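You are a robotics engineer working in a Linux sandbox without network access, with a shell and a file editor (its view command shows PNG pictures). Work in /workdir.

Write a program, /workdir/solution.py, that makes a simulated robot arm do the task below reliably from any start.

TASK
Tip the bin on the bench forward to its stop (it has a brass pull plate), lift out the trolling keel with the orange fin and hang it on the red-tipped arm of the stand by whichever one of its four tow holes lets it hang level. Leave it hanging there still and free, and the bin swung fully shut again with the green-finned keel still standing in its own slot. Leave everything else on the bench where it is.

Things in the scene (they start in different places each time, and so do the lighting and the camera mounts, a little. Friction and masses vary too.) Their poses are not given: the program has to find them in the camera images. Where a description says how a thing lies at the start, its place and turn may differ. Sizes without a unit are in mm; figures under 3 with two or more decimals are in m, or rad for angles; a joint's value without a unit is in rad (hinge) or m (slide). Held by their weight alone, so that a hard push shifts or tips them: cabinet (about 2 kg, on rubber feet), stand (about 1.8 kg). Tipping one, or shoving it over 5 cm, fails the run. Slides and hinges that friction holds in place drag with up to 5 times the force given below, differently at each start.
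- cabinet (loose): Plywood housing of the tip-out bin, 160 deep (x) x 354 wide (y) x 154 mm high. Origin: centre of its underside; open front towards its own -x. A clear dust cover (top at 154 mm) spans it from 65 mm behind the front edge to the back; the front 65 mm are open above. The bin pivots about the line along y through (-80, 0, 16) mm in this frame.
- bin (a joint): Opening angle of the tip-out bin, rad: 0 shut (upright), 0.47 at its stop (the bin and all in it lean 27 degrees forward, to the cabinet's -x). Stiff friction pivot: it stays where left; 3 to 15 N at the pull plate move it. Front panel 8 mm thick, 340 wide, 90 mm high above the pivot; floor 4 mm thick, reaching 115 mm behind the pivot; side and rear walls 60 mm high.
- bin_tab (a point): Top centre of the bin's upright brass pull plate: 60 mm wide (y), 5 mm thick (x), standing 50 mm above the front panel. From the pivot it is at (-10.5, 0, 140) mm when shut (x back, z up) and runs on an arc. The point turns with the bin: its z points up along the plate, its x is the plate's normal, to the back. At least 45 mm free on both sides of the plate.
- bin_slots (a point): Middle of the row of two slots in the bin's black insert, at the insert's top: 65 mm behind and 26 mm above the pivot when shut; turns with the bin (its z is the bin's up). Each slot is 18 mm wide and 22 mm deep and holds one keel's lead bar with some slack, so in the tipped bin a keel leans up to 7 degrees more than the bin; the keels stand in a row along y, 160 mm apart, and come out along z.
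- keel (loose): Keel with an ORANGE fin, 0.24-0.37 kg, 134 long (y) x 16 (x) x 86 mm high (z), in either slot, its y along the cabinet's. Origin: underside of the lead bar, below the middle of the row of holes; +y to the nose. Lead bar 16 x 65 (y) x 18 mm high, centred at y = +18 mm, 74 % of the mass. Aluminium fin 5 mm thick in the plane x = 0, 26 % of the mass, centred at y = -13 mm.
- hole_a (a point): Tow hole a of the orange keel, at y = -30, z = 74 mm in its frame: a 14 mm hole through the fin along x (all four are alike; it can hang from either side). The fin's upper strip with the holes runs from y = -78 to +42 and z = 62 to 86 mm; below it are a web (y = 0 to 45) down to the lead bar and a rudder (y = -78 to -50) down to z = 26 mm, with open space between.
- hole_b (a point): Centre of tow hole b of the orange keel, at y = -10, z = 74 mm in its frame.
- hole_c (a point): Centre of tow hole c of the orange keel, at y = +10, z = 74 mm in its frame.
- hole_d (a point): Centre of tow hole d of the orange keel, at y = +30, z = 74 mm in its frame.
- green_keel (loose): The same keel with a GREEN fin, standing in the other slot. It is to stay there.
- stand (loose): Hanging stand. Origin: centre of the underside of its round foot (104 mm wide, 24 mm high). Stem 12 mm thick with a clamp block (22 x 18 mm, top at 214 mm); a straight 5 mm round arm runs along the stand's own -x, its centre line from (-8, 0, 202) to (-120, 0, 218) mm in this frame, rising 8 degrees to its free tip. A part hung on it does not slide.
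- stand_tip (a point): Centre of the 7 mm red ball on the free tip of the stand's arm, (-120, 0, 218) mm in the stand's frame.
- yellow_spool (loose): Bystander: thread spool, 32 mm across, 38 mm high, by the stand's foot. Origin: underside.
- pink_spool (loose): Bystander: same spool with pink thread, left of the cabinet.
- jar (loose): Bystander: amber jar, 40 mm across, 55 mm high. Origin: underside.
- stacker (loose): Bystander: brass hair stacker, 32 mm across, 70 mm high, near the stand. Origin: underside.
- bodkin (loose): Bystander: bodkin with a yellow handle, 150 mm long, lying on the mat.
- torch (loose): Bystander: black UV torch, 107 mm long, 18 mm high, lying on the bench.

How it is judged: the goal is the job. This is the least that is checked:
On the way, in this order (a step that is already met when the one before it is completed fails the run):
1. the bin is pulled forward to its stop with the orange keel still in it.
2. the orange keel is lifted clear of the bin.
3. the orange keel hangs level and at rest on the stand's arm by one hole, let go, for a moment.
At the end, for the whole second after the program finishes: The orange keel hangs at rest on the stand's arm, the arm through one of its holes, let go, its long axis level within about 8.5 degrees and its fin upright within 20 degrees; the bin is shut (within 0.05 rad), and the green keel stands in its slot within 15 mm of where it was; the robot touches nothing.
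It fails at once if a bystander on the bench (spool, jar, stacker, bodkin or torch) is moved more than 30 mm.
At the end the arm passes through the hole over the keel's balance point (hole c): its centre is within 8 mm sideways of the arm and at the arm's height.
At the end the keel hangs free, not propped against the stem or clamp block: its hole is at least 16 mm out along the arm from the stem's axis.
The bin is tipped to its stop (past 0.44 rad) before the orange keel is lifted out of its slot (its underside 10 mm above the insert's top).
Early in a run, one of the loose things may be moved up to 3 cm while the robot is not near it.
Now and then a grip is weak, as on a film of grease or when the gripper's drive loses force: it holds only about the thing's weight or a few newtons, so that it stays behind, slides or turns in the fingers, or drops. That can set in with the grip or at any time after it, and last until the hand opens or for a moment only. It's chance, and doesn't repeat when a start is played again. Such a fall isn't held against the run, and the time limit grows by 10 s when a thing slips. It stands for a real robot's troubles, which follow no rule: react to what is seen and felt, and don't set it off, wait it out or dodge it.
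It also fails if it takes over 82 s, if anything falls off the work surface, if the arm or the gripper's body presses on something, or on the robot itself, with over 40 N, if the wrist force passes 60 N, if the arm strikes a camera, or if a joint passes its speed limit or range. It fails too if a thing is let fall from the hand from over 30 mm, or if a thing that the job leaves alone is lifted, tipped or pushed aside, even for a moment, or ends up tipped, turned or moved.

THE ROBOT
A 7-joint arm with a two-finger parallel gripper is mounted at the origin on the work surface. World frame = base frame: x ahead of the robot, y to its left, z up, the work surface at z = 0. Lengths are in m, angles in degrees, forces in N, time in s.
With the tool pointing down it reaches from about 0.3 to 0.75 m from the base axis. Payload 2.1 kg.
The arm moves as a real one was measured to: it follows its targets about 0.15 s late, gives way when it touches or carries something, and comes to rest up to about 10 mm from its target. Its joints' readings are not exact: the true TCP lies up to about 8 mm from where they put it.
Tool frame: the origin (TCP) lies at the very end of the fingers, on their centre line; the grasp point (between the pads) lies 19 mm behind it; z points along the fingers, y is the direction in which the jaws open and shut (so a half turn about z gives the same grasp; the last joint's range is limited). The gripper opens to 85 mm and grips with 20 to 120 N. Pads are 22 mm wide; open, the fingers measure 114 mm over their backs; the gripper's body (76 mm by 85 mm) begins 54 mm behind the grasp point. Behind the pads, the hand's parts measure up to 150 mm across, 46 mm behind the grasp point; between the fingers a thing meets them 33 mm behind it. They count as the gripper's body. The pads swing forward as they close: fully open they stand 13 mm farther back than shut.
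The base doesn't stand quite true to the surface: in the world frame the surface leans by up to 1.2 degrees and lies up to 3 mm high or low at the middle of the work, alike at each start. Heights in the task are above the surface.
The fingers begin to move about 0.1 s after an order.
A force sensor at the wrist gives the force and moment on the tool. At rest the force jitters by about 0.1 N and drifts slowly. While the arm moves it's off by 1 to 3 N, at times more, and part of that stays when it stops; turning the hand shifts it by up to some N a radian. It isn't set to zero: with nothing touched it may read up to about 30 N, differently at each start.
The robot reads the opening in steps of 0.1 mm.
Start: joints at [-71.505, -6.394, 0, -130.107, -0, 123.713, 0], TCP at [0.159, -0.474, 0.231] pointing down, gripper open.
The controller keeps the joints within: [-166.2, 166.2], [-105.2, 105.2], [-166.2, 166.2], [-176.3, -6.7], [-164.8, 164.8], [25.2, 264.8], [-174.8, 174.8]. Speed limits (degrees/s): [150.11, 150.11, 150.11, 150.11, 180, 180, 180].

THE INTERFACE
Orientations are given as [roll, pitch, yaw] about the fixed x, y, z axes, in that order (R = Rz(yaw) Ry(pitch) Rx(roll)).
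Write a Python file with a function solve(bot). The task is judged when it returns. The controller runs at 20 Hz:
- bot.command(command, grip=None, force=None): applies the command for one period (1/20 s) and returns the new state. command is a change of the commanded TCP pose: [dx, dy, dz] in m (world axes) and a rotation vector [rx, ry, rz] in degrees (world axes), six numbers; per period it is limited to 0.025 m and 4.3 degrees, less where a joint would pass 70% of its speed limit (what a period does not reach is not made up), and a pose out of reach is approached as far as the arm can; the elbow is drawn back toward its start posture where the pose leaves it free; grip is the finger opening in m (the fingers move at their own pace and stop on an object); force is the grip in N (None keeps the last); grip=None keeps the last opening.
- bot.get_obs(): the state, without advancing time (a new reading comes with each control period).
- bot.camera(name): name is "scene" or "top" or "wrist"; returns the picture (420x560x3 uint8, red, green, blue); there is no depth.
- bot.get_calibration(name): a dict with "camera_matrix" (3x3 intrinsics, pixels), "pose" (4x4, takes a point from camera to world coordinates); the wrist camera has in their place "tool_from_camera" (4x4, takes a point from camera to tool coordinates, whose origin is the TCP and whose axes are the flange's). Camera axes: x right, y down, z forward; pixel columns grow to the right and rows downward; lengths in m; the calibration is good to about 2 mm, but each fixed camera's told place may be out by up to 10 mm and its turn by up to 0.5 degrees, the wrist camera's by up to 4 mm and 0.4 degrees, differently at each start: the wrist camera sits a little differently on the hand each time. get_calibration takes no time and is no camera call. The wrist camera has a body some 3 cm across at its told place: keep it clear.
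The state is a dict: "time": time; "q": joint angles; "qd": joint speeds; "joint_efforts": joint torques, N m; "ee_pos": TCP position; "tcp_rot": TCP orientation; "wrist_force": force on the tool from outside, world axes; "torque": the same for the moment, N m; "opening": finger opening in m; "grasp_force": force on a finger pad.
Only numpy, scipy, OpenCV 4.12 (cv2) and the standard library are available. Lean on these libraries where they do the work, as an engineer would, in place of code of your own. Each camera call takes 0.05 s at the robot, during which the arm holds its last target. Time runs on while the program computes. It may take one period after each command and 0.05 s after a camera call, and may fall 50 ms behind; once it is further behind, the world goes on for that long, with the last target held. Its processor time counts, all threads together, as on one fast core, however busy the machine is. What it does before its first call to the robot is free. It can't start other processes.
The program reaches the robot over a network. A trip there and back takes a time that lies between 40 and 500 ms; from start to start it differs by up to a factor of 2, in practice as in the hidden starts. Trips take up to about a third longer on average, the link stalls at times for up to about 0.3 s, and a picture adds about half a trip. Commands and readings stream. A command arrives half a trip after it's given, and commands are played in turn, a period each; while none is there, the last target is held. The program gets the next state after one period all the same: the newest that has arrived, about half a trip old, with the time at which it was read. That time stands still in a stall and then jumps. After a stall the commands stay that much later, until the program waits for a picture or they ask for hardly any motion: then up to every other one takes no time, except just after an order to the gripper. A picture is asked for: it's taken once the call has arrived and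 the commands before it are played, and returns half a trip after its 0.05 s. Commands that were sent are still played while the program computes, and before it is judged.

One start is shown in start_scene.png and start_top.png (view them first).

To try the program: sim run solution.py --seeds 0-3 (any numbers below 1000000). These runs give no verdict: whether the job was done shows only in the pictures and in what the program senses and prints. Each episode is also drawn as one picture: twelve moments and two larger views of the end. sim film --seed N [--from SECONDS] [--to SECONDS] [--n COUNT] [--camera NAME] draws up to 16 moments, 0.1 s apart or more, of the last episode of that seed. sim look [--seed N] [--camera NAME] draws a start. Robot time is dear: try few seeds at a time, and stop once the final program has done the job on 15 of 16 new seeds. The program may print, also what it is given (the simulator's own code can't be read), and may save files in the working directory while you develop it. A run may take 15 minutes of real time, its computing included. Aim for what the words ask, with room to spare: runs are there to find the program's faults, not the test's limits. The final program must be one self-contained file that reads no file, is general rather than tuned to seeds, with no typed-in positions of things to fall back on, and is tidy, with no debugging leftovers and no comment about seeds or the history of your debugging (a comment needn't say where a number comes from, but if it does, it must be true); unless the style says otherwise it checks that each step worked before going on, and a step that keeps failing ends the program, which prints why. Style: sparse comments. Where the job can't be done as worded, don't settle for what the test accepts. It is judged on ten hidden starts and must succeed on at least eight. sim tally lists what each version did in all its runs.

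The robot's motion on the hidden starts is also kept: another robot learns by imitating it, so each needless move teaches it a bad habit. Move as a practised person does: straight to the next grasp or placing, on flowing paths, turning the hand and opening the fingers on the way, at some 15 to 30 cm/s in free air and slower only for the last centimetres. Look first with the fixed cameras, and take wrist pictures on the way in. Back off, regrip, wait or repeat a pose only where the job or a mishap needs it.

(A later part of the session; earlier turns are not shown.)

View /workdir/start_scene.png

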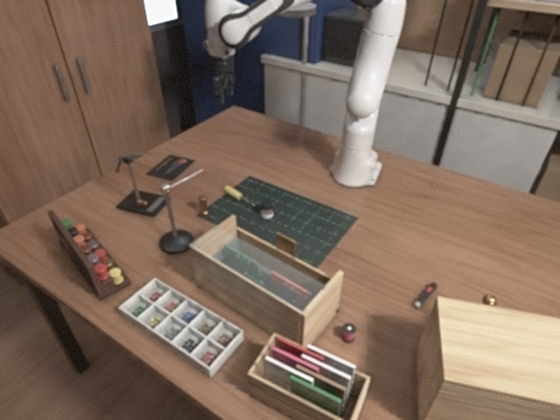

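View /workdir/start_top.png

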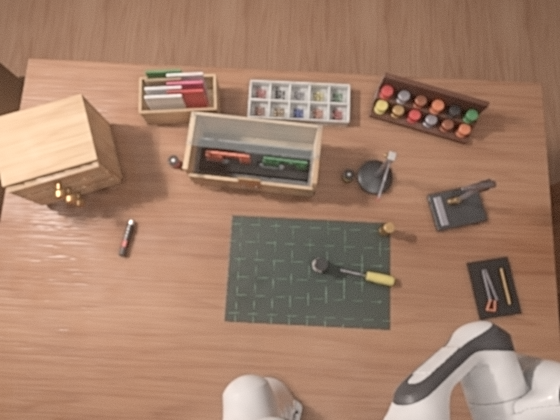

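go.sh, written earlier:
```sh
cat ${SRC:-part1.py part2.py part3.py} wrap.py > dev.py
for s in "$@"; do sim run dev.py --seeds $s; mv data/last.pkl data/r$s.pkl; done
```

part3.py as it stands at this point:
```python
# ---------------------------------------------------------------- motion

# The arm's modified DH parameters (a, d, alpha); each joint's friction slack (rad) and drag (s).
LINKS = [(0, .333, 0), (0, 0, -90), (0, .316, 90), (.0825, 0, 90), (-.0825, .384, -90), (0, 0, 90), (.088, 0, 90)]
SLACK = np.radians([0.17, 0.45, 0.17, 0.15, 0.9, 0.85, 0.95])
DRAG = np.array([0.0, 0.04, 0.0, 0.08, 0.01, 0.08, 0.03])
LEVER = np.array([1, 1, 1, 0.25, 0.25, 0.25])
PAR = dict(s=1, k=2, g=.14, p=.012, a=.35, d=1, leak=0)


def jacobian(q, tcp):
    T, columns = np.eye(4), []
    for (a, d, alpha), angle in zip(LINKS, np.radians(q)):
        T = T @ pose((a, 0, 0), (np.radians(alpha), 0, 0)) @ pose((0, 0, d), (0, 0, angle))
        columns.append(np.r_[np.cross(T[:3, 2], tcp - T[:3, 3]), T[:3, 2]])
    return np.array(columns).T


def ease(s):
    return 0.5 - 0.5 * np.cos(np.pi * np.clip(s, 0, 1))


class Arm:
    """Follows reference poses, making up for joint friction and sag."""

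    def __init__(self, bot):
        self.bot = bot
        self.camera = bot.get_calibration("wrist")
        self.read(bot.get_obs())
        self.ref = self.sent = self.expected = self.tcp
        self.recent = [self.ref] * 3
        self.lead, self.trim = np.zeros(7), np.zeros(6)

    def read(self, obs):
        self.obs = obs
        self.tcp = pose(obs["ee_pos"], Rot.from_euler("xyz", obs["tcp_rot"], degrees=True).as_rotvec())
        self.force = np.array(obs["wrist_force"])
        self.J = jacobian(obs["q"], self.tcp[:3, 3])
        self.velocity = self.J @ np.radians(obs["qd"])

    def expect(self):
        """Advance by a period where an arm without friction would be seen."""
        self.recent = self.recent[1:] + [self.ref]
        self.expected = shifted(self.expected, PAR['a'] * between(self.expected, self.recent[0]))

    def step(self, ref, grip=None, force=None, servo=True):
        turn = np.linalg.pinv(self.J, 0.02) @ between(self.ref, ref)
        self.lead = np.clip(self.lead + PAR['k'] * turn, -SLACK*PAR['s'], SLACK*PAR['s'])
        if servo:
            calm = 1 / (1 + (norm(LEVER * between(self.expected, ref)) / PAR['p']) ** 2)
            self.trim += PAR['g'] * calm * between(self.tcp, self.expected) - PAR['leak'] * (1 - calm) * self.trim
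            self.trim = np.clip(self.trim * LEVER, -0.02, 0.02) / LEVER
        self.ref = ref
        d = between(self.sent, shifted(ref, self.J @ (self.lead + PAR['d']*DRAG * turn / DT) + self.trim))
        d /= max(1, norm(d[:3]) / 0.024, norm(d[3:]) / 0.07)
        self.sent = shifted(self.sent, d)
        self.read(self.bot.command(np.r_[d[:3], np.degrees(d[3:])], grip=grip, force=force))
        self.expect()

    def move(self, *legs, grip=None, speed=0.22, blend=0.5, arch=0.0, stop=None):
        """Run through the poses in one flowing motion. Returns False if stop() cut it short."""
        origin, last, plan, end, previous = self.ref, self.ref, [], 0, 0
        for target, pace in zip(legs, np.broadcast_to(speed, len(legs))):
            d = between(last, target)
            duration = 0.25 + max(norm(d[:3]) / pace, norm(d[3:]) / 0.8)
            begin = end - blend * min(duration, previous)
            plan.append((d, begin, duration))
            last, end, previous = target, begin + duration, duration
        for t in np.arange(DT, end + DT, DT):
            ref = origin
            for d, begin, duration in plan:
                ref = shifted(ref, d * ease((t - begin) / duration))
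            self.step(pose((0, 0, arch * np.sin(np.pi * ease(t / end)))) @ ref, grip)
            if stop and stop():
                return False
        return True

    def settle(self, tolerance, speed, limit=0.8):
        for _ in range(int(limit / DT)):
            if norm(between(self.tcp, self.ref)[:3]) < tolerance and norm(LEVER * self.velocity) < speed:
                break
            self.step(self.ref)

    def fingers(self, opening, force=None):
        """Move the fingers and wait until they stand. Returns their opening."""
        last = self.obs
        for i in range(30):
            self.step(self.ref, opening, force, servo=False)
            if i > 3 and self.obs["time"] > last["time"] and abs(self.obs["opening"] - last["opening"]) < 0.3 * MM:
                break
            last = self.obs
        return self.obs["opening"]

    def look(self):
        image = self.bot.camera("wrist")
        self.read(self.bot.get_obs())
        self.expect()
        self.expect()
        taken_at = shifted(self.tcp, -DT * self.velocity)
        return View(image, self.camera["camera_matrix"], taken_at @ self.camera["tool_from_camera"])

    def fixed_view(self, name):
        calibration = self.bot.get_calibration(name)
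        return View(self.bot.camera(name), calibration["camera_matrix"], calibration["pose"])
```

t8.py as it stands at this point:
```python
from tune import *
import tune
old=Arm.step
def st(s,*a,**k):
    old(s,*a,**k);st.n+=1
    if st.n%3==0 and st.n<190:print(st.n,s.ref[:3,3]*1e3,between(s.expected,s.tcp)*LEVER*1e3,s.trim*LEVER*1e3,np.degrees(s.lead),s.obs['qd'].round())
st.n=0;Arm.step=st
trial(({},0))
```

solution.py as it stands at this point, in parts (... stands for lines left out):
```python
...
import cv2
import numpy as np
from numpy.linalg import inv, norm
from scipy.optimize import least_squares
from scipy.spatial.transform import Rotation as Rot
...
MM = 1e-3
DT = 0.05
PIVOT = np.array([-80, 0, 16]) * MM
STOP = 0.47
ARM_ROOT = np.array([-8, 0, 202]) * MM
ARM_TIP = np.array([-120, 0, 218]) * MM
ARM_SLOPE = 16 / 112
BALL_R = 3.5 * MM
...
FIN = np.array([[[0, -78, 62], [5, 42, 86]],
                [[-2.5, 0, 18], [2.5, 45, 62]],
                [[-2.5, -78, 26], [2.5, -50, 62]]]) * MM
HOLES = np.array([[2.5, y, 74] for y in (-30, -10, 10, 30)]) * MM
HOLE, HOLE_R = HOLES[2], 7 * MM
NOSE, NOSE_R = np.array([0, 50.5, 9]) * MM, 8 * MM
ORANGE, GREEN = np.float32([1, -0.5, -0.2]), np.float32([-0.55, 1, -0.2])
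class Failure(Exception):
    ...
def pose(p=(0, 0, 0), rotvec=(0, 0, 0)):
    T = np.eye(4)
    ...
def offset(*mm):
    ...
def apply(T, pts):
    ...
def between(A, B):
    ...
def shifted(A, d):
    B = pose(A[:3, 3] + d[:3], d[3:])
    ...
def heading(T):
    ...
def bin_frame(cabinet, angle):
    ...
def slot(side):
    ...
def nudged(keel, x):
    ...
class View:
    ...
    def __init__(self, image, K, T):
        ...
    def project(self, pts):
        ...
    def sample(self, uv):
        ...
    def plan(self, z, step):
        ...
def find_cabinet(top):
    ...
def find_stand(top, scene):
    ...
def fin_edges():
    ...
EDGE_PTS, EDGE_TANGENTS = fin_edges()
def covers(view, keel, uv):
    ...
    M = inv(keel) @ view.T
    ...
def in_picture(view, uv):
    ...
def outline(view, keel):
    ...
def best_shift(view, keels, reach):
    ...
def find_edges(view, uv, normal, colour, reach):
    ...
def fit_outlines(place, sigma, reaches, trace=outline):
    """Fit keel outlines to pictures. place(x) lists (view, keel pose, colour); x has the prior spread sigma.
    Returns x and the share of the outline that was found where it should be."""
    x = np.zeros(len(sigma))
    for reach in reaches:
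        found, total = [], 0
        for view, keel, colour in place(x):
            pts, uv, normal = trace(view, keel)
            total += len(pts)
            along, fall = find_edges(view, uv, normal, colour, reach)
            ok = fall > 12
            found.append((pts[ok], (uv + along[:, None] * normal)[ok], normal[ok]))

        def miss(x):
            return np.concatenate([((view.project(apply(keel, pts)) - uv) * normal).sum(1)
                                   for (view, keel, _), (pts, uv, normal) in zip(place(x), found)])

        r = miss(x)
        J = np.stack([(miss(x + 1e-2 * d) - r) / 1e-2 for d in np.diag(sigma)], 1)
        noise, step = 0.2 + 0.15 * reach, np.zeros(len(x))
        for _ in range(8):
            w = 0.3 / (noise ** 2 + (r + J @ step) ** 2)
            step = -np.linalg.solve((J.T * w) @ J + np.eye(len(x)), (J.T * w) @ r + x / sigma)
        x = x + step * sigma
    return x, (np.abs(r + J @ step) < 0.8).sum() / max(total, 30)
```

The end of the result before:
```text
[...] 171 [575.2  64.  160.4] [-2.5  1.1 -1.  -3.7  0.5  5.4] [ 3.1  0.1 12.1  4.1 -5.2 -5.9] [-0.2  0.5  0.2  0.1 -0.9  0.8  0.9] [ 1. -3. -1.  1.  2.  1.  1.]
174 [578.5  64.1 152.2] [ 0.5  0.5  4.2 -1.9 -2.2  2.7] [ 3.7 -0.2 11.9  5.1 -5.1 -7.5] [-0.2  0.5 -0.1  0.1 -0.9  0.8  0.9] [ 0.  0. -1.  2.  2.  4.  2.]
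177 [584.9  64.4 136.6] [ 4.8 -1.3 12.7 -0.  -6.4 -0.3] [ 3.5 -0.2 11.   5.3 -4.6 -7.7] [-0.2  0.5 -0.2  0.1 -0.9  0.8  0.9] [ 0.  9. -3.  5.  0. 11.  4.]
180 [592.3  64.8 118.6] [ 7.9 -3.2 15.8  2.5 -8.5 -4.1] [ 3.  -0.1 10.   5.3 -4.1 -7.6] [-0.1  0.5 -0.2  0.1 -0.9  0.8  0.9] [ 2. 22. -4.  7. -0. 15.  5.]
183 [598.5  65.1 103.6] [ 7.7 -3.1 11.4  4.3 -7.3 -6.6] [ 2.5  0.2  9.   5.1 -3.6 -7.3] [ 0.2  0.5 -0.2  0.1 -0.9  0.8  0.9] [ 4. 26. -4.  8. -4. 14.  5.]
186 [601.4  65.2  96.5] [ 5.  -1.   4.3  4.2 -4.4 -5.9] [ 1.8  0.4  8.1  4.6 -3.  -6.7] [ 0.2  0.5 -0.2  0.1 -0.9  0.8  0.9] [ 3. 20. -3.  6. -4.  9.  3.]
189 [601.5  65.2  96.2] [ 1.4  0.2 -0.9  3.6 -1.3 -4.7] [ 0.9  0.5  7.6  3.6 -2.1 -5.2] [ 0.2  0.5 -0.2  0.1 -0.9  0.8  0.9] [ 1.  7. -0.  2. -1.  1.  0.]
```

```bash
cd /workdir; python3 - <<'E'
s=open('part3.py').read()
a=s.index("        turn = np.linalg.pinv");b=s.index("        d /= max(1,")
s=s[:a]+'''        to_joints = np.linalg.pinv(LEVER[:, None] * self.J, 0.03) * LEVER
        turn = to_joints @ between(self.ref, ref)
        self.lead += PAR['k'] * turn
        slack = SLACK * PAR['s']
        if servo:
            pace = max(norm(LEVER * between(self.expected, ref)), 0.2 * norm(LEVER * self.velocity))
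            error = to_joints @ between(self.tcp, self.expected) / (1 + (pace / PAR['p']) ** 2)
            self.lead += PAR['f'] * error * (np.abs(self.obs["qd"]) < 0.7)
            self.trim += PAR['g'] * error * ((self.lead * np.sign(error) >= slack) | (np.abs(self.obs["qd"]) >= 0.7))
            self.trim = np.clip(self.trim, -0.05, 0.05)
        self.lead = np.clip(self.lead, -slack, slack)
        self.ref = ref
        d = between(self.sent, shifted(ref, self.J @ (self.lead + self.trim + PAR['d']*DRAG * turn / DT)))
'''+s[b:]
s=s.replace("np.zeros(7), np.zeros(6)","np.zeros(7), np.zeros(7)").replace("leak=0","f=.4").replace("/ 0.8)","/ 0.55)")
open('part3.py','w').write(s)
E
time OMP_NUM_THREADS=1 OPENBLAS_NUM_THREADS=1 python3 tune.py "{}" "[{},{'s':0},{'s':.7},{'k':1},{'k':5},{'g':.08},{'g':.2},{'p':.005},{'p':.03},{'a':.28},{'a':.45},{'d':0},{'f':.15},{'f':.8}]"; sed -i 's/s.trim\*LEVER\*1e3/np.degrees(s.trim)/' t8.py; python3 t8.py | tail -40
```

```text
{} err [8.2 6.5 3.7] v [19.  27.1 32. ] ins [7.6 7.6] [10.6 10.6]
{'s': 0} err [8.4 7.3 5.1] v [19.1 23.  24. ] ins [10.4 10.5] [18.1 19.1]
{'s': 0.7} err [8.  6.5 3.7] v [18.8 25.9 31.3] ins [8.1 8.1] [12.9 12.9]
{'k': 1} err [8.6 7.  3.9] v [18.9 28.4 33.6] ins [8.1 8.1] [11. 11.]
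{'k': 5} err [7.9 6.3 3.7] v [18.9 27.1 31. ] ins [7.4 7.4] [10.5 10.5]
{'g': 0.08} err [8.  6.6 3.8] v [17.3 23.  28.3] ins [7.2 7.2] [9.6 9.6]
{'g': 0.2} err [8.5 6.6 4.1] v [21.1 33.2 37.1] ins [8.1 8.1] [10.6 10.6]
{'p': 0.005} err [8.1 6.8 3.9] v [16.3 21.2 26.9] ins [7.3 7.3] [10.4 10.4]
{'p': 0.03} err [10.   7.8  5.4] v [26.6 41.1 43.2] ins [9.2 9.2] [12.1 12.1]
{'a': 0.28} err [8.3 6.5 4.6] v [19.4 32.8 33.7] ins [7.7 7.7] [10.2 10.2]
{'a': 0.45} err [8.4 6.8 3.6] v [19.2 25.1 33.4] ins [8.1 8.1] [11.6 11.6]
{'d': 0} err [8.  6.1 3.9] v [30.1 26.8 28.5] ins [7. 7.] [9.5 9.5]
{'f': 0.15} err [8.1 6.7 4.4] v [18.6 22.6 22.4] ins [7.8 7.8] [10.3 10.3]
{'f': 0.8} err [8.6 6.4 5.1] v [19.9 39.9 43.3] ins [8.4 8.4] [12.5 12.5]
72 [530.6 142.  236. ] [ 3.   0.7 -2.1  1.5 -0.4  1.5] [-0.1 -0.5 -0.2 -0.2  0.2 -0.1 -0.1] [ 0.2  0.5  0.2  0.1 -0.9 -0.6  0.9] [ 14.   2. -12.   3.  -2.  -3.   4.]
75 [530.6 142.  236. ] [ 0.7 -1.2 -2.4  0.8  0.7  1.1] [-0.1 -0.6 -0.2 -0.3  0.2 -0.3  0.1] [ 0.2  0.1  0.2  0.1 -0.9 -0.6  0.9] [ 12.  -0. -12.   0.  -0.  -2.   1.]
78 [530.6 142.  236. ] [-0.4 -2.3 -2.3  0.3  1.1  0.6] [-0.1 -0.6 -0.1 -0.3  0.2 -0.3  0.3] [ 0.2 -0.1  0.2  0.1 -0.9 -0.6  0.9] [ 12.  -1. -11.   0.  -0.  -1.   1.]
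81 [530.6 142.  236. ] [-0.6 -2.  -0.5 -0.4  0.4  0.4] [-0.  -0.6 -0.1 -0.2  0.2 -0.3  0.4] [ 0.2 -0.1  0.2  0.1 -0.9 -0.6  0.9] [ 11.  -2. -11.   0.  -0.  -0.   1.]
84 [530.7 142.  235.3] [-0.6 -1.2  1.1 -0.8 -0.5  0.4] [-0.  -0.6 -0.1 -0.2  0.2 -0.3  0.5] [ 0.2  0.   0.2  0.1 -0.9 -0.4  0.9] [ 11.  -1. -10.   0.  -0.  -0.   1.]
87 [532.8 142.1 225. ] [-1.1 -0.8  2.  -1.  -0.4  0.2] [ 0.  -0.5 -0.1 -0.2  0.2 -0.3  0.5] [ 0.2  0.5  0.2 -0.1 -0.9  0.8  0.9] [ 10.   1. -10.  -1.  -0.   1.   1.]
90 [536.8 142.3 204.9] [-1.6 -0.8  2.9 -1.  -0.6 -0.5] [ 0.  -0.4 -0.1 -0.2  0.2 -0.3  0.5] [ 0.2  0.5  0.2 -0.1 -0.9  0.8  0.9] [ 10.   8. -10.  -4.  -5.  13.   4.]
93 [541.8 142.5 180.1] [ 0.2 -0.9  1.9 -0.8 -1.8 -0.7] [ 0.  -0.4 -0.1 -0.2  0.2 -0.3  0.5] [ 0.2  0.5  0.1 -0.1 -0.9  0.8  0.9] [ 10.  17. -10.  -4.  -9.  21.   5.]
96 [546.4 142.7 156.7] [ 1.9 -1.4 -1.2 -0.4 -2.1 -1.1] [ 0.  -0.4 -0.1 -0.2  0.2 -0.3  0.5] [ 0.2  0.5 -0.2 -0.1 -0.9  0.8  0.9] [ 10.  21. -11.  -3.  -9.  22.   6.]
99 [549.6 142.9 140.7] [ 2.3 -2.9 -4.8  0.1 -1.2 -1.9] [ 0.  -0.4 -0.  -0.1  0.2 -0.3  0.5] [ 0.2  0.5 -0.2 -0.1 -0.9  0.8  0.9] [  9.  19. -11.  -1.  -7.  17.   4.]
102 [550.6 142.9 136. ] [ 0.7 -3.  -7.   0.2  0.6 -1.9] [ 0.  -0.4 -0.  -0.1  0.2 -0.4  0.5] [ 0.2  0.5 -0.2 -0.1 -0.9  0.8  0.9] [ 8. 11. -8. -0. -3.  8.  1.]
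105 [550.6 142.9 136. ] [-1.7 -2.3 -6.8 -0.1  2.2 -1.4] [ 0.  -0.6  0.  -0.1  0.2 -0.5  0.5] [ 0.2  0.5 -0.2 -0.  -0.9  0.8  0.9] [ 7.  1. -6. -0. -0.  0.  0.]
108 [550.6 142.9 136. ] [-2.3 -1.9 -5.  -1.   2.1 -0.9] [ 0.  -0.6  0.1 -0.1  0.2 -0.5  0.5] [ 0.2 -0.2 -0.2  0.1 -0.7  0.6  0.6] [ 6. -1. -5.  0. -0.  0.  0.]
111 [550.6 142.9 136. ] [-1.2 -1.7 -1.8 -1.8  0.6 -0.6] [ 0.  -0.7  0.1 -0.1  0.2 -0.5  0.5] [ 0.2 -0.2 -0.2  0.1 -0.3  0.7  0.2] [ 6. -3. -5.  1.  0.  0.  0.]
114 [550.6 142.9 136. ] [ 0.6 -1.7  2.2 -2.5 -1.4 -0.4] [-0.  -0.7  0.2 -0.   0.2 -0.5  0.5] [ 0.2 -0.2 -0.2  0.1  0.2  0.7 -0.2] [ 5. -2. -5.  0.  0.  0. -0.]
117 [546.8 142.8 138. ] [ 0.6 -1.2  3.6 -1.9 -1.6 -1.7] [-0.1 -0.5  0.2 -0.   0.4 -0.4  0.5] [ 0.1 -0.5 -0.  -0.1  0.4  0.8 -0.5] [ 4. -3. -4. -4.  5.  2. -0.]
120 [536.4 142.3 143.4] [-4.2  0.5 -1.2 -0.8  1.5 -2.3] [-0.1 -0.5  0.2 -0.   0.4 -0.4  0.5] [ 0.  -0.5  0.2 -0.1  0.5  0.8  0.2] [  5. -14.  -3. -26.   4.  23.  -0.]
123 [521.7 141.6 151.1] [-6.5  2.5 -5.  -0.2  1.  -0. ] [-0.1 -0.5  0.2  0.   0.4 -0.4  0.5] [ 0.1 -0.5  0.2 -0.1  0.3  0.8  0.9] [  7. -30.  -4. -44.   0.  45.   3.]
126 [506.4 140.9 159.1] [-4.2  4.9 -1.3  1.9 -3.7 -1.6] [-0.1 -0.5  0.2  0.1  0.4 -0.4  0.4] [ 0.2 -0.5  0.2 -0.1 -0.7  0.8  0.9] [  8. -39.  -3. -50.  -5.  54.  14.]
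129 [498.1 131.9 166.7] [  0.4   4.8   7.1   1.6 -10.3  -0.7] [-0.1 -0.4  0.2  0.1  0.5 -0.5  0.4] [-0.2 -0.5 -0.2 -0.1 -0.9  0.8  0.5] [  3. -37.  -2. -44. -20.  48.  17.]
132 [503.2 107.5 173. ] [  5.4   0.2  15.1   1.7 -14.   -0.6] [-0.1 -0.4  0.2  0.1  0.5 -0.6  0.4] [-0.2 -0.5 -0.2 -0.1  0.4  0.8 -0.9] [  2. -24. -18. -26.  -2.  31.  -3.]
135 [516.8  78.4 176.8] [  9.   -6.6  19.6   3.5 -13.6  -4.9] [-0.1 -0.3  0.2  0.2  0.5 -0.6  0.3] [-0.2  0.5 -0.2  0.1  0.9  0.7 -0.9] [  5.  -4. -31.  -2.  12.   7. -30.]
138 [527.3  57.  179.4] [  9.8 -10.8  17.3   4.2 -10.1  -7.9] [-0.1 -0.3  0.2  0.2  0.5 -0.7  0.3] [ 0.1  0.5 -0.2  0.1  0.9  0.3 -0.9] [  2.   9. -24.   9.  17.  -0. -36.]
141 [529.8  51.9 180. ] [ 7.9 -8.8  9.8  3.9 -6.1 -7.6] [-0.1 -0.2  0.3  0.2  0.4 -0.7  0.3] [ 0.2  0.5 -0.2  0.1  0.9  0.2 -0.9] [  0.  10.  -9.   7.  10.  -2. -21.]
144 [529.8  51.9 180. ] [ 4.3 -3.4  2.7  3.2 -2.3 -5.8] [-0.1 -0.2  0.4  0.1  0.3 -0.8  0.3] [ 0.2  0.5 -0.2  0.1  0.9  0.2 -0.9] [ 0.  3.  0.  1.  1. -1. -4.]
147 [529.8  51.9 180. ] [ 2.5 -0.3  1.   2.8 -1.2 -4.7] [-0.  -0.3  0.4  0.1  0.2 -0.9  0.1] [ 0.2  0.4  0.  -0.1  0.4  0.2 -0.9] [ 1.  0.  0. -0.  0. -1. -1.]
150 [529.8  51.9 180. ] [ 1.5  1.7  0.4  2.5 -0.6 -3.6] [-0.  -0.3  0.4  0.   0.2 -1.  -0.1] [ 0.2  0.1  0.  -0.1 -0.1 -0.1 -0.9] [ 1. -0.  0. -0. -0. -1. -1.]
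153 [529.8  51.9 180. ] [-0.2  2.2 -1.   1.9  0.6 -2.4] [-0.  -0.3  0.4 -0.   0.2 -1.  -0.4] [ 0.1 -0.  -0.1 -0.1 -0.6 -0.1 -0.9] [ 0. -0.  0. -1. -0. -1. -2.]
156 [539.8  54.6 175.8] [-0.6  2.2 -0.9  1.2  0.8 -1.2] [-0.1 -0.3  0.4 -0.   0.1 -1.  -0.5] [-0.2  0.5  0.2  0.1 -0.9  0.8  0.2] [ 0.  1.  0.  3. -3. -0. -0.]
159 [561.   60.2 166.8] [ 2.4  1.9  6.5 -0.4 -1.9  1.7] [-0.1 -0.2  0.4 -0.   0.1 -1.  -0.5] [-0.2  0.5  0.2  0.1 -0.9  0.8  0.9] [-0. 17.  1. 19. -7.  0.  1.]
162 [574.5  63.9 161.1] [ 3.7  1.6  7.1 -2.  -1.3  3.9] [-0.1 -0.2  0.4 -0.1  0.1 -1.  -0.5] [-0.2  0.5  0.2  0.1 -0.9  0.8  0.9] [ 0. 30.  1. 22. -7.  2.  6.]
165 [574.9  64.  161. ] [-1.1 -0.  -5.9 -2.6  4.7  3.9] [-0.1 -0.2  0.4 -0.1  0.1 -0.9 -0.5] [-0.2  0.5  0.2  0.1 -0.9  0.8  0.9] [ 0. 18.  0.  7. -2.  1.  2.]
168 [574.9  64.  161. ] [ -5.8  -0.  -13.3  -2.7   8.3   4.1] [-0.1 -0.4  0.4 -0.2  0.1 -0.8 -0.3] [-0.2  0.5  0.1  0.1 -0.8  0.8  0.9] [ 1.  1. -0.  1. -0.  0.  0.]
171 [574.9  64.  161. ] [ -6.3   0.8 -11.   -2.5   7.3   4.3] [-0.1 -0.7  0.4 -0.2  0.1 -0.4 -0. ] [-0.2  0.   0.  -0.  -0.7  0.8  0.9] [ 1. -2. -0. -0. -0.  1.  1.]
174 [574.9  64.  161. ] [-3.9  1.4 -4.7 -1.7  3.9  3.3] [-0.1 -0.9  0.4 -0.2  0.1 -0.2  0.2] [-0.2  0.  -0.1  0.  -0.6  0.8  0.9] [ 0. -4. -1. -0. -0.  2.  2.]
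177 [575.9  64.  158.7] [-1.2  0.6  1.2 -0.9  0.5  1.8] [-0.1 -0.9  0.4 -0.2  0.1 -0.1  0.3] [-0.2  0.5 -0.1  0.1 -0.8  0.8  0.9] [ 0. -2. -1.  0. -0.  2.  1.]
180 [580.4  64.2 147.6] [ 0.9 -0.3  5.6 -0.2 -2.   0.4] [-0.1 -0.8  0.4 -0.1  0.1  0.   0.4] [-0.2  0.5 -0.2  0.1 -0.9  0.8  0.9] [ 0.  3. -2.  2. -2.  6.  3.]
183 [587.4  64.5 130.6] [ 4.  -1.1 10.5  0.3 -5.1 -0.4] [-0.1 -0.7  0.4 -0.1  0.1  0.   0.4] [-0.2  0.5 -0.2  0.1 -0.9  0.8  0.9] [ 1. 15. -3.  6. -5. 13.  5.]
186 [594.6  64.9 113. ] [ 5.5 -1.2  9.7  0.4 -5.9 -0.6] [-0.1 -0.6  0.4 -0.1  0.1 -0.   0.4] [ 0.   0.5 -0.2  0.1 -0.9  0.8  0.9] [ 2. 24. -4.  8. -6. 16.  5.]
189 [599.9  65.1 100.2] [ 4.4  0.3  4.1  0.5 -4.2  0.1] [-0.1 -0.6  0.4 -0.2  0.1 -0.   0.4] [ 0.2  0.5 -0.2  0.1 -0.9  0.8  0.9] [ 3. 24. -3.  8. -4. 13.  4.]

real	0m15.008s
user	0m57.300s
sys	0m0.142s
```

```bash
cd /workdir; python3 - <<'E'
s=open('part3.py').read()
s=s.replace("DRAG = np.array([0.0, 0.04, 0.0, 0.08, 0.01, 0.08, 0.03])","DRAG = np.array([0.10, 0.14, 0.09, 0.185, 0.11, 0.185, 0.133])\nINERTIA = np.array([0.007, 0.016, 0.006, 0.007, 0.004, 0.01, 0.004])")
s=s.replace("self.ref = self.sent = self.expected = self.tcp\n        self.recent = [self.ref] * 3","self.ref = self.sent = self.rough = self.smooth = self.expected = self.tcp\n        self.recent = [self.ref] * PAR['n']\n        self.turn = np.zeros(7)")
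s=s.replace("self.recent = self.recent[1:] + [self.ref]\n        self.expected = shifted(self.expected, PAR['a'] * between(self.expected, self.recent[0]))","self.recent = self.recent[1:] + [self.smooth]\n        self.expected = self.recent[0]")
s=s.replace("turn = to_joints @ between(self.ref, ref)","self.rough = shifted(self.rough, PAR['a'] * between(self.rough, ref))\n        motion = PAR['a'] * between(self.smooth, self.rough)\n        self.smooth = shifted(self.smooth, motion)\n        turn = to_joints @ motion\n        push = PAR['d']*DRAG * turn / DT + PAR['m']*INERTIA * (turn - self.turn) / DT ** 2\n        self.turn = turn")
s=s.replace("shifted(ref, self.J @ (self.lead + self.trim + PAR['d']*DRAG * turn / DT))","shifted(self.smooth, self.J @ (self.lead + self.trim + push))")
s=s.replace("a=.35","a=.5, m=1, n=3")
s=s.replace("return 0.5 - 0.5 * np.cos(np.pi * np.clip(s, 0, 1))","s = np.clip(s, 0, 1)\n    return 0.5 - 0.5 * np.cos(np.pi * s)")
open('part3.py','w').write(s)
E
time OMP_NUM_THREADS=1 OPENBLAS_NUM_THREADS=1 python3 tune.py "{}" "[{},{'s':0},{'s':.7},{'k':1},{'k':5},{'g':.08},{'g':.2},{'p':.005},{'p':.03},{'a':.4},{'a':.65},{'d':.8},{'m':.6},{'m':1.3},{'n':2},{'n':4},{'f':.15},{'f':.8}]"
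```

```text
{} err [4.7 3.8 2.5] v [15.4 14.6 14.9] ins [2.9 3. ] [7.2 7.2]
{'s': 0} err [6.6 5.9 4.3] v [14.6 15.7 18.7] ins [3.1 4.4] [6.5 6.5]
{'s': 0.7} err [4.5 3.8 2.7] v [14.7 13.5 13.5] ins [2.8 3. ] [7. 7.]
{'k': 1} err [5.4 4.5 2.7] v [16.2 16.7 17. ] ins [3.1 3.1] [5.6 5.6]
{'k': 5} err [4.  3.3 2.5] v [15.  13.1 12.2] ins [2.7 2.7] [6.6 6.6]
{'g': 0.08} err [4.5 3.9 3. ] v [14.2 10.9 11.4] ins [3. 3.] [7.6 7.6]
{'g': 0.2} err [4.9 3.9 2.7] v [17.1 18.3 19.1] ins [3.3 3.3] [6.7 6.7]
{'p': 0.005} err [5.  4.4 3.2] v [13.7 11.4 14.2] ins [2.9 3.1] [7. 7.]
{'p': 0.03} err [4.7 3.6 3.2] v [19.5 21.1 17.9] ins [3.2 3.2] [6. 6.]
{'a': 0.4} err [4.9 3.9 2.8] v [24.6 13.8 13.8] ins [2.1 2.3] [5.8 5.8]
{'a': 0.65} err [4.7 3.8 3.1] v [17.5 18.6 14.3] ins [3.8 3.8] [6.7 6.7]
{'d': 0.8} err [4.2 3.5 2.4] v [21.1 13.6 13. ] ins [2.  2.1] [5.8 5.8]
{'m': 0.6} err [6.  4.9 3.3] v [16.4 20.9 21.6] ins [5. 5.] [9.2 9.2]
{'m': 1.3} err [4.5 3.8 2.7] v [16.5 13.7 14.1] ins [1.8 2.1] [3.7 3.7]
{'n': 2} err [5.1 4.3 3. ] v [16.4 15.  16.6] ins [3.9 4. ] [7.9 7.9]
{'n': 4} err [5.1 4.3 3.3] v [15.2 16.4 15.5] ins [2.9 3. ] [6.1 6.1]
{'f': 0.15} err [4.6 4.  3.2] v [15.1 11.7 11.2] ins [2.8 2.8] [6.8 6.8]
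{'f': 0.8} err [4.7 3.5 2.5] v [16.1 20.4 18.1] ins [2.6 2.7] [5.7 5.7]

real	0m19.592s
user	1m14.712s
sys	0m0.103s
```

```bash
cd /workdir; python3 - <<'E'
s=open('part3.py').read()
s=s.replace("turn = to_joints @ motion\n","turn = to_joints @ motion - PAR['c'] * np.radians(self.obs['q'][2]) * (np.eye(7) - to_joints @ self.J)[2]\n").replace("m=1,","m=1, c=0,")
open('part3.py','w').write(s)
E
time OMP_NUM_THREADS=1 OPENBLAS_NUM_THREADS=1 python3 tune.py "dict(d=.9,m=1.2,k=5,a=.45,g=.12,f=.3,s=.85)" "[{},{'c':.035},{'d':.75},{'m':1.},{'g':.18},{'f':.6},{'p':.02},{'n':4},{'a':.35}]"
```

```text
{} err [4.2 3.4 2.5] v [23.  12.6 11.6] ins [1.6 1.9] [3.5 3.5]
{'c': 0.035} err [4.2 3.3 2.2] v [19.5 10.8 10.6] ins [1.6 1.8] [3.4 3.4]
{'d': 0.75} err [4.4 3.3 2.7] v [29.6 16.4 12.2] ins [1.4 1.6] [2.7 2.7]
{'m': 1.0} err [4.1 3.3 2.6] v [21.1 11.4  9.9] ins [2.  2.2] [5.8 5.8]
{'g': 0.18} err [4.3 3.5 2.4] v [23.3 14.8 15.2] ins [1.9 2. ] [3.1 3.1]
{'f': 0.6} err [4.2 3.4 2.4] v [23.1 12.9 11.3] ins [1.6 2. ] [3.6 3.6]
{'p': 0.02} err [4.  3.3 2.4] v [23.5 13.2 11.5] ins [1.8 2. ] [3.8 3.8]
{'n': 4} err [4.6 3.9 2.9] v [21.3 11.1 11.8] ins [1.9 2.1] [3.9 3.9]
{'a': 0.35} err [6.1 3.7 2.8] v [35.3 20.  11.4] ins [1.7 1.9] [3.3 3.3]

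real	0m9.301s
user	0m35.320s
sys	0m0.050s
```

```bash
cd /workdir; python3 - <<'E'
s=open('part3.py').read()
a=s.index("    def step(");b=s.index("        d /= max(1,")
s=s[:a]+'''    def step(self, ref, grip=None, force=None, servo=True):
        self.ref = ref
        self.rough = shifted(self.rough, 0.48 * between(self.rough, ref))
        motion = 0.48 * between(self.smooth, self.rough)
        self.smooth = shifted(self.smooth, motion)
        to_joints = np.linalg.pinv(LEVER[:, None] * self.J, 0.03) * LEVER
        elbow_drift = -0.035 * np.radians(self.obs["q"][2]) * (np.eye(7) - to_joints @ self.J)[2]
        turn = to_joints @ motion + elbow_drift
        push = DRAG * turn / DT + INERTIA * (turn - self.turn) / DT ** 2
        self.turn = turn
        self.lead += 5 * turn
        if servo:
            pace = max(norm(LEVER * between(self.expected, ref)), 0.2 * norm(LEVER * self.velocity))
            error = to_joints @ between(self.tcp, self.expected) / (1 + (pace / 0.016) ** 2)
            # A stuck joint first takes up its slack; only what is left counts as a steady error.
            stuck = np.abs(self.obs["qd"]) < 0.7
            self.lead += 0.35 * error * stuck
            self.trim += 0.12 * error * (~stuck | (self.lead * np.sign(error) >= SLACK))
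            self.trim = np.clip(self.trim, -0.05, 0.05)
        self.lead = np.clip(self.lead, -SLACK, SLACK)
        d = between(self.sent, shifted(self.smooth, self.J @ (self.lead + self.trim + push)))
'''+s[b:]
s=s.replace("PAR['n']","3").replace("[0.17, 0.45, 0.17, 0.15, 0.9, 0.85, 0.95]","[0.15, 0.38, 0.15, 0.15, 0.75, 0.72, 0.8]").replace("[0.10, 0.14, 0.09, 0.185, 0.11, 0.185, 0.133]","[0.09, 0.12, 0.08, 0.16, 0.10, 0.16, 0.115]").replace("[0.007, 0.016, 0.006, 0.007, 0.004, 0.01, 0.004]","[0.008, 0.017, 0.007, 0.008, 0.004, 0.011, 0.004]")
s=s.replace("each joint's friction slack (rad) and drag (s).","each joint's friction slack (rad), drag (s) and inertia (s^2).")
s='\n'.join(l for l in s.split('\n') if not l.startswith('PAR'))
open('part3.py','w').write(s)
s=open('part1.py').read()
s=s.replace("total += len(pts)","total += (1 + 4 * normal[:, 1] ** 2).sum()").replace("    return x, (np.abs(r + J @ step) < 0.8).sum() / max(total, 30)","    weight = 1 + 4 * np.vstack([normal for _, _, normal in found])[:, 1] ** 2\n    return x, weight[np.abs(r + J @ step) < 0.8].sum() / max(total, 60)")
open('part1.py','w').write(s)
E
cat > part4.py <<'E'
# ---------------------------------------------------------------- the job

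# A hand pointing down a thing's -z, its jaws along the thing's x, its camera on the +y side.
HAND = np.array([[0, -1, 0, 0], [-1, 0, 0, 0], [0, 0, -1, 0], [0, 0, 0, 1.0]])
OPENING = 38 * MM
HOOK_TILT = 0.2
PICK_TILT = 0.41
GRIP = offset(2.5, -13, 58)
HANG_DEPTH = 32


def six(T):
    return np.r_[T[:3, 3] * 1e3, Rot.from_matrix(T[:3, :3]).as_rotvec(degrees=True)].round(1)


def refine_grasp(view, grasp):
    """The keel's pose in the hand, from a view in the tool frame, and whether it has slipped."""
    def fit(start):
        start = pose(best_shift(view, [(start, ORANGE)], 18)) @ start
        x, share = fit_outlines(lambda x: [(view, nudged(start, x), ORANGE)],
                                np.array([.003, .003, .004, .04, .012, .012]), (4, 2, 2), held_outline)
        return share, nudged(start, x)

    share, found = fit(grasp)
    moved = between(grasp @ pose(HOLE), found @ pose(HOLE))
    print('  held', round(share, 2), (moved * np.repeat([1e3, 57.3], 3)).round(1), six(found @ pose(HOLE))[:3])
    if share > 0.6 and (np.abs(moved[[0, 2, 4]]) < [2.5 * MM, 3.5 * MM, 0.035]).all():
        eye, hole = view.T[:3, 3], apply(found, HOLE)
        return pose((hole - eye) * -0.7 * moved[2] / (hole - eye)[2]) @ found, False
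    pad = apply(inv(grasp), [0, 0, -0.017])
    tries = [fit(pose((0, 0, drop)) @ grasp @ pose(pad, (-turn, 0, 0)) @ pose(-pad))
             for turn in np.arange(-0.08, 0.7, 0.08) for drop in (0, 0.007, 0.014)]
    share, found = max(tries + [(share, found)], key=lambda t: t[0])
    print('  slipped', round(share, 2), six(inv(grasp @ pose(HOLE)) @ found @ pose(HOLE)))
    return (found if share > 0.5 else None), True


class Job:
    def __init__(self, bot):
        self.arm = arm = Arm(bot)
        top, scene = arm.fixed_view("top"), arm.fixed_view("scene")
        self.cabinet, self.side = find_cabinet(top)
        self.stand = find_stand(top, scene)
        if self.stand is None:
            raise Failure("the stand is not to be seen")

    def at_plate(self, angle, x, z):
        """The hand, at its hooking tilt, with its TCP at (x, z) mm in the bin's frame."""
        return bin_frame(self.cabinet, angle) @ offset(x, 0, z) @ pose(rotvec=(0, angle - HOOK_TILT, 0)) @ HAND

    def swing(self, way):
        """Drive the plate with one open finger to the end of its travel: way is +1 to open, -1 to shut."""
        arm = self.arm
        start, end = (0, STOP) if way > 0 else (STOP, 0)
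        pad = np.array([0, -way * OPENING / 2, 0])

        def face(angle):
            return (-10.5 + way * (2.5 + 22 * max(0, way * (HOOK_TILT - angle)))) * MM

        def travel():
            x, _, z = apply(inv(bin_frame(self.cabinet, 0)) @ arm.tcp, pad)
            angle = np.arctan2(-x, z)
            return way * (angle + face(angle) / 0.118 - start)

        def hand(s):
            angle = start + way * s
            return self.at_plate(angle, face(angle) / MM, 118) @ pose(-pad)

        arm.move(hand(-0.13) @ offset(0, 0, -45), hand(-0.12), speed=(0.22, 0.13))
        s, rate, zero, history = -0.12, 0, arm.force, []
        while s < STOP + 0.35:
            done = travel()
            rate = min(rate + 0.1, np.interp(done, (0.2, 0.34), (0.5, 0.16)))
            s += rate * DT
            arm.step(hand(s), servo=False)
            normal = bin_frame(self.cabinet, start + way * done)[:3, 0]
            resistance, speed = way * (arm.force - zero) @ normal, -way * arm.velocity[:3] @ normal
            history.append((done, resistance))
            running = [f for d, f in history if done - 0.2 < d < done - 0.03]
            if len(history) % 2 == 0 or done > .36: print('   ', round(s, 3), round(done, 3), round(resistance, 1), round(speed * 1e3), (apply(inv(hand(done)), arm.tcp[:3, 3]) * 1e3).round(1))
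            if done > STOP - 0.1 and running and resistance > np.median(running) + 3 and speed < 0.012:
                break
            if resistance > 24 or done > STOP + 0.11:
                break
        arm.step(hand(done - 0.03), servo=False)
        return done, hand(done - 0.11)

    def open_bin(self):
        arm = self.arm
        arm.move(self.at_plate(0, -15, 215), grip=OPENING, speed=0.25, arch=0.035)
        arm.settle(0.01, 0.03)
        c0 = self.cabinet
        self.cabinet, share = refine_cabinet(arm.look(), self.cabinet, self.side)
        print('cab', six(self.cabinet), self.side, six(inv(c0) @ self.cabinet), round(share, 2))
        done, clear = self.swing(+1)
        self.cabinet = self.cabinet @ pose((0.118 * (STOP - done), 0, 0))
        self.stop_bias = done - STOP
        return clear

    def pick(self, clear):
        arm = self.arm
        B = bin_frame(self.cabinet, STOP)
        keel = B @ slot(self.side)
        lean = pose(rotvec=(0, STOP - PICK_TILT, 0))
        arm.move(clear @ offset(0, 0, -45), keel @ offset(-35, -35, 158) @ lean @ HAND)
        arm.settle(0.01, 0.02)
        k0 = keel
        keel, share = refine_keel(arm.look(), keel, 40, [.005, .005, .005, .02, .08, .025])
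        print('keel', six(inv(k0) @ keel), round(share, 2))

        def aligned(keel):
            return keel @ pose(rotvec=(0, np.arctan2(*(inv(keel) @ B @ lean)[[0, 2], 2]), 0))

        arm.move(aligned(keel) @ GRIP @ offset(0, 0, 62) @ HAND)
        arm.settle(0.01, 0.02)
        k0 = keel
        keel, share = refine_keel(arm.look(), keel, 15, [.003, .003, .0015, .005, .02, .01])
        print('keel2', six(inv(k0 @ pose(HOLE)) @ keel @ pose(HOLE)), round(share, 2))
        arm.move(aligned(keel) @ GRIP @ HAND, speed=0.12)
        arm.settle(0.0025, 0.012)
        f0 = arm.force
        arm.step(arm.ref, 0, 70)
        stand = find_stand(arm.fixed_view("top"), arm.fixed_view("scene"))
        print('stand', six(self.stand), stand is not None and six(inv(self.stand) @ stand))
        if stand is not None:
            self.stand = stand
        opening = arm.fingers(0, 70)
        base = apply(inv(arm.tcp), keel[:3, 3])
        self.grasp = pose((base[0], 2.5 * MM, base[2])) @ HAND
        self.grasp = self.grasp @ pose(rotvec=(np.arcsin((inv(self.grasp) @ inv(arm.tcp) @ keel)[2, 1]), 0, 0))
        print('grasp', opening, (arm.force - f0).round(1), six(inv(self.grasp) @ HAND))
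        self.out = shifted(arm.ref, np.r_[B[:3, 2] * 0.06, 0, 0, 0])

    def hang(self):
        arm = self.arm
        ball, yaw = apply(self.stand, ARM_TIP), heading(self.stand)

        def at(x, y=0, z=0):
            return pose(ball, (0, 0, yaw)) @ offset(x, y, z - ARM_SLOPE * x) @ pose(-HOLE) @ inv(self.grasp)

        def where():
            x, y, z = apply(inv(pose(ball, (0, 0, yaw))) @ arm.tcp @ self.grasp, HOLE) / MM
            return np.array([x, y, z + ARM_SLOPE * x])

        def lost():
            return arm.obs["opening"] < 1.5 * MM

        above = self.cabinet @ offset(-75, 80 * self.side - 20, 190) @ inv(self.grasp)
        if not arm.move(self.out, above, at(-75, 90, 30), at(-72, 0, 8), speed=(0.12, 0.22, 0.25, 0.2), blend=0.6, stop=lost):
            raise Failure("lost")
        seen = []
        for x in (-14, -11, -11, -11):
            arm.settle(0.01 if not seen else 0.0015, 0.012 if not seen else 0.006)
            view = arm.look()
            held = View(view.rgb, view.K, arm.camera["tool_from_camera"])
            held.last_row = 250
            self.grasp, slipped = refine_grasp(held, self.grasp)
            uv = find_ball(view, ball, 40 if seen else 130)
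            seen.append((view, uv))
            ball = triangulate(seen, ball)
            yaw = arm_heading(view, ball, yaw)
            print('ball', (ball * 1e3).round(1), round(np.degrees(yaw), 1), [(v.project(ball) - u).round(1) for v, u in seen], where().round(1))
            if len(seen) > 1 and norm(where()[1:]) < 1.8:
                break
            arm.move(at(x), speed=0.1)
        zero = arm.force
        axis = pose(rotvec=(0, 0, yaw))[:3, 0]
        n = [0]

        def felt():
            n[0] += 1
            f = arm.force - zero
            if n[0] % 3 == 0: print('   ', where().round(1), f.round(1))
            return f @ axis < -2.5 or (f[2] > 1.8 and where()[0] > 20)

        arm.move(at(HANG_DEPTH), at(HANG_DEPTH, 0, -9), speed=(0.035, 0.02), blend=0.3, stop=felt)
        for _ in range(10):
            if felt():
                break
            arm.step(arm.ref, servo=False)
        print('seat', where().round(1), (arm.force - zero).round(1))
        if where()[0] < 15:
            raise Failure("blocked")
        keel = arm.tcp @ self.grasp
        arm.step(arm.tcp, OPENING, servo=False)
        arm.fingers(OPENING)
        arm.move(arm.ref @ offset(0, 0, -55))
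        view = arm.look()
        found, share = refine_keel(view, keel, 40, [.004, .004, .003, .08, .1, .1])
        print('hung', six(inv(keel @ pose(HOLE)) @ found @ pose(HOLE)), round(share, 2), six(found)[3:])

    def shut_bin(self):
        arm = self.arm
        done, clear = self.swing(-1)
        arm.move(clear @ offset(0, 0, -30), clear @ offset(0, 0, -75))


def solve(bot):
    job = Job(bot)
    job.pick(job.open_bin())
    job.hang()
    job.shut_bin()
    job.arm.settle(.01, .02)
    job.arm.look()
E
sed -i 's/part1.py part2.py part3.py/part1.py part2.py part3.py part4.py/' go.sh; sed -i 's/^    r=Rec()/    r=Rec();np.set_printoptions(suppress=True,linewidth=200)/' wrap.py
python3 - <<'E'
exec(''.join(open(f'/workdir/part{i}.py').read() for i in (1,2,3,4)))
import pickle
for i in range(12):
    d=pickle.load(open(f'/workdir/data/f{i}.pkl','rb'))
    V={n:View(d[n][0],d[n][1]['camera_matrix'],d[n][1]['pose']) for n in('top','scene')}
    C,s=find_cabinet(V['top']);print(i,six(C),s,six(find_stand(V['top'],V['scene'])))
E
bash go.sh 2
```

```text
0 [609.9 185.9   0.    0.    0.   -6. ] 1 [ 589. -305.    0.    0.    0.  -12.]
1 [580.8 121.3   0.    0.    0.   12. ] -1 [ 580.  -347.     0.     0.     0.   -13.5]
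2 [565.   38.6   0.    0.    0.   -9. ] -1 [ 568.  -359.     0.     0.     0.     7.5]
3 [616.2 161.    0.    0.    0.    3. ] -1 [ 628. -191.    0.    0.    0.  -12.]
4 [648.2 123.6   0.    0.    0.    3. ] -1 [ 631.  -314.     0.     0.     0.   -13.5]
5 [549.8 209.8   0.    0.    0.    9. ] -1 [ 568.  -233.     0.     0.     0.    -1.5]
6 [581.   90.5   0.    0.    0.    0. ] 1 [ 592. -260.    0.    0.    0.  -18.]
7 [671.7 200.5   0.    0.    0.   -6. ] -1 [ 643. -239.    0.    0.    0.    9.]
8 [644.1 151.8   0.    0.    0.    9. ] 1 [ 610. -263.    0.    0.    0.  -12.]
9 [699.3 148.4   0.    0.    0.    9. ] 1 [ 679.  -179.     0.     0.     0.   -10.5]
10 [540.3  69.5   0.    0.    0.   -6. ] 1 [ 508.  -302.     0.     0.     0.     4.5]
11 [588.4  71.4   0.    0.    0.   -9. ] 1 [ 574.  -380.     0.     0.     0.     1.5]
seed 2: ran (21.17 s, 0.35 s of it while the program computed)
  peaks (forces smoothed over 0.04 s; joint_speed as a share of its limit): {'wrist_N': 18.89, 'joint_speed': 0.7}
  printed:
    cab [567.1  31.4   4.7  -0.5  -2.4 -10.2] -1 [ 3.3 -6.8  4.7 -0.3 -2.5 -1.2] 0.66
        -0.105 -0.091 0.4 -18 [ 2.8 -1.4 -2.4]
        -0.07 -0.102 0.6 5 [ 2.3 -0.4 -2.3]
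        -0.02 -0.101 0.4 21 [-0.1  0.4 -2.5]
        0.03 -0.086 0.2 50 [-1.2  2.4 -0.9]
        0.08 -0.05 0.7 78 [-0.1  5.1  2.7]
        0.13 -0.002 9.5 19 [0.1 1.9 4.6]
        0.18 0.005 11.3 21 [-0.2  2.5  4.6]
        0.23 0.022 11.7 41 [-0.6  3.4  4.4]
        0.28 0.051 11.8 53 [-1.1  4.1  4.1]
        0.33 0.088 12.1 51 [-1.6  4.   3.5]
        0.38 0.124 12.5 42 [-1.9  3.7  2.8]
        0.43 0.158 13.1 37 [-2.1  2.9  2.2]
        0.48 0.192 12.9 39 [-2.1  2.1  1.7]
        0.526 0.226 12.7 41 [-2.   2.   1.1]
        0.563 0.26 13.4 40 [-1.9  2.   0.5]
        0.593 0.292 13.9 32 [-1.9  1.9 -0.1]
        0.616 0.317 13.6 26 [-1.9  1.9 -0.6]
        0.633 0.339 13.6 18 [-1.9  1.4 -1. ]
        0.649 0.356 13.9 26 [-2.   1.6 -0.9]
        0.657 0.366 13.7 30 [-2.1  1.7 -0.6]
        0.665 0.377 14.0 34 [-2.1  2.  -0.2]
        0.673 0.391 13.8 39 [-2.   2.1  0.1]
        0.681 0.407 13.4 38 [-2.   2.2  0.4]
        0.689 0.423 13.5 35 [-2.   2.   0.6]
        0.697 0.439 13.4 30 [-1.9  1.5  0.6]
        0.705 0.451 13.4 19 [-1.9  1.5  0.7]
        0.713 0.463 13.8 10 [-2.   0.9  0.6]
        0.721 0.469 14.2 5 [-2.   0.5  0.6]
        0.729 0.472 14.3 6 [-2.   0.4  0.6]
        0.737 0.475 14.5 7 [-2.   0.4  0.7]
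        0.745 0.478 14.8 6 [-2.1  0.4  0.8]
        0.753 0.481 14.9 6 [-2.1  0.4  0.8]
        0.761 0.484 15.4 6 [-2.1  0.4  0.9]
        0.769 0.486 15.7 8 [-2.2  0.3  1. ]
        0.777 0.489 16.2 7 [-2.2  0.4  1.1]
        0.785 0.492 16.5 6 [-2.2  0.3  1.1]
        0.793 0.495 16.6 7 [-2.3  0.4  1.2]
        0.801 0.498 16.4 9 [-2.3  0.4  1.3]
        0.809 0.502 16.7 11 [-2.4  0.4  1.3]
        0.817 0.506 16.8 12 [-2.4  0.5  1.4]
    keel [ 6.   0.8 -2.3 -0.4 -6.  -0.5] 0.58
    keel2 [-4.8 -1.5  0.1 -0.1  6.8  0.3] 0.47
    stand [ 568.  -359.     0.     0.     0.     7.5] [0.  0.  0.  0.  0.  1.5]
    grasp 0.0033250000000000003 [-1.1  0.9 -6. ] [  2.5 -16.4  65.2   0.1   0.    0. ]
      held 0.9 [-3.7 -1.3 -0.6 -0.6 -1.4  0.1] [-30.1  -1.3  -9.5]
      slipped 0.9 [ 1.3  3.7  0.7  1.4  0.6 -0.1]
    ball [ 445.1 -390.1  218. ] 8.2 [array([ 0., -0.])] [-65.3   7.5   6. ]
      held 0.99 [-0.1  0.   0.2  0.   0.1  0.1] [-30.2  -1.2  -9.3]
    ball [ 442.6 -388.2  222.9] 8.8 [array([-0. , -1.9]), array([0. , 0.1])] [-11.5  -1.9  -5.7]
      held 0.95 [ 0.1  0.1  0.4 -0.  -0.   0.1] [-30.1  -1.2  -9. ]
    ball [ 442.3 -387.8  223.4] 8.8 [array([ 0.1, -2.6]), array([-0.4, -0.6]), array([0. , 0.2])] [-10.9  -1.5  -0.6]
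        [-11.1  -1.   -0. ] [-0.2  0.   0.1]
        [-11.1  -1.   -0. ] [-0.2  0.   0.1]
        [-10.   -0.    0.1] [-0.2 -0.4  0.1]
        [-9.6  1.9 -1.2] [-0.5 -0.4 -0.5]
        [-7.   4.6 -2.2] [-0.4 -0.5 -0.2]
        [-4.7  6.5 -2.7] [-3.8 -1.   1.4]
    seat [-4.7  6.5 -2.7] [-3.8 -1.   1.4]
    Traceback (most recent call last):
      File "/workdir/dev.py", line 697, in solve
        try: _solve(r)
             ~~~~~~^^^
      File "/workdir/dev.py", line 680, in solve
        job.hang()
        ~~~~~~~~^^
      File "/workdir/dev.py", line 662, in hang
        raise Failure("blocked")
    program.Failure: blocked
seed 2 drawn, picture: /workdir/pics/film_19_2.png
1 run
```

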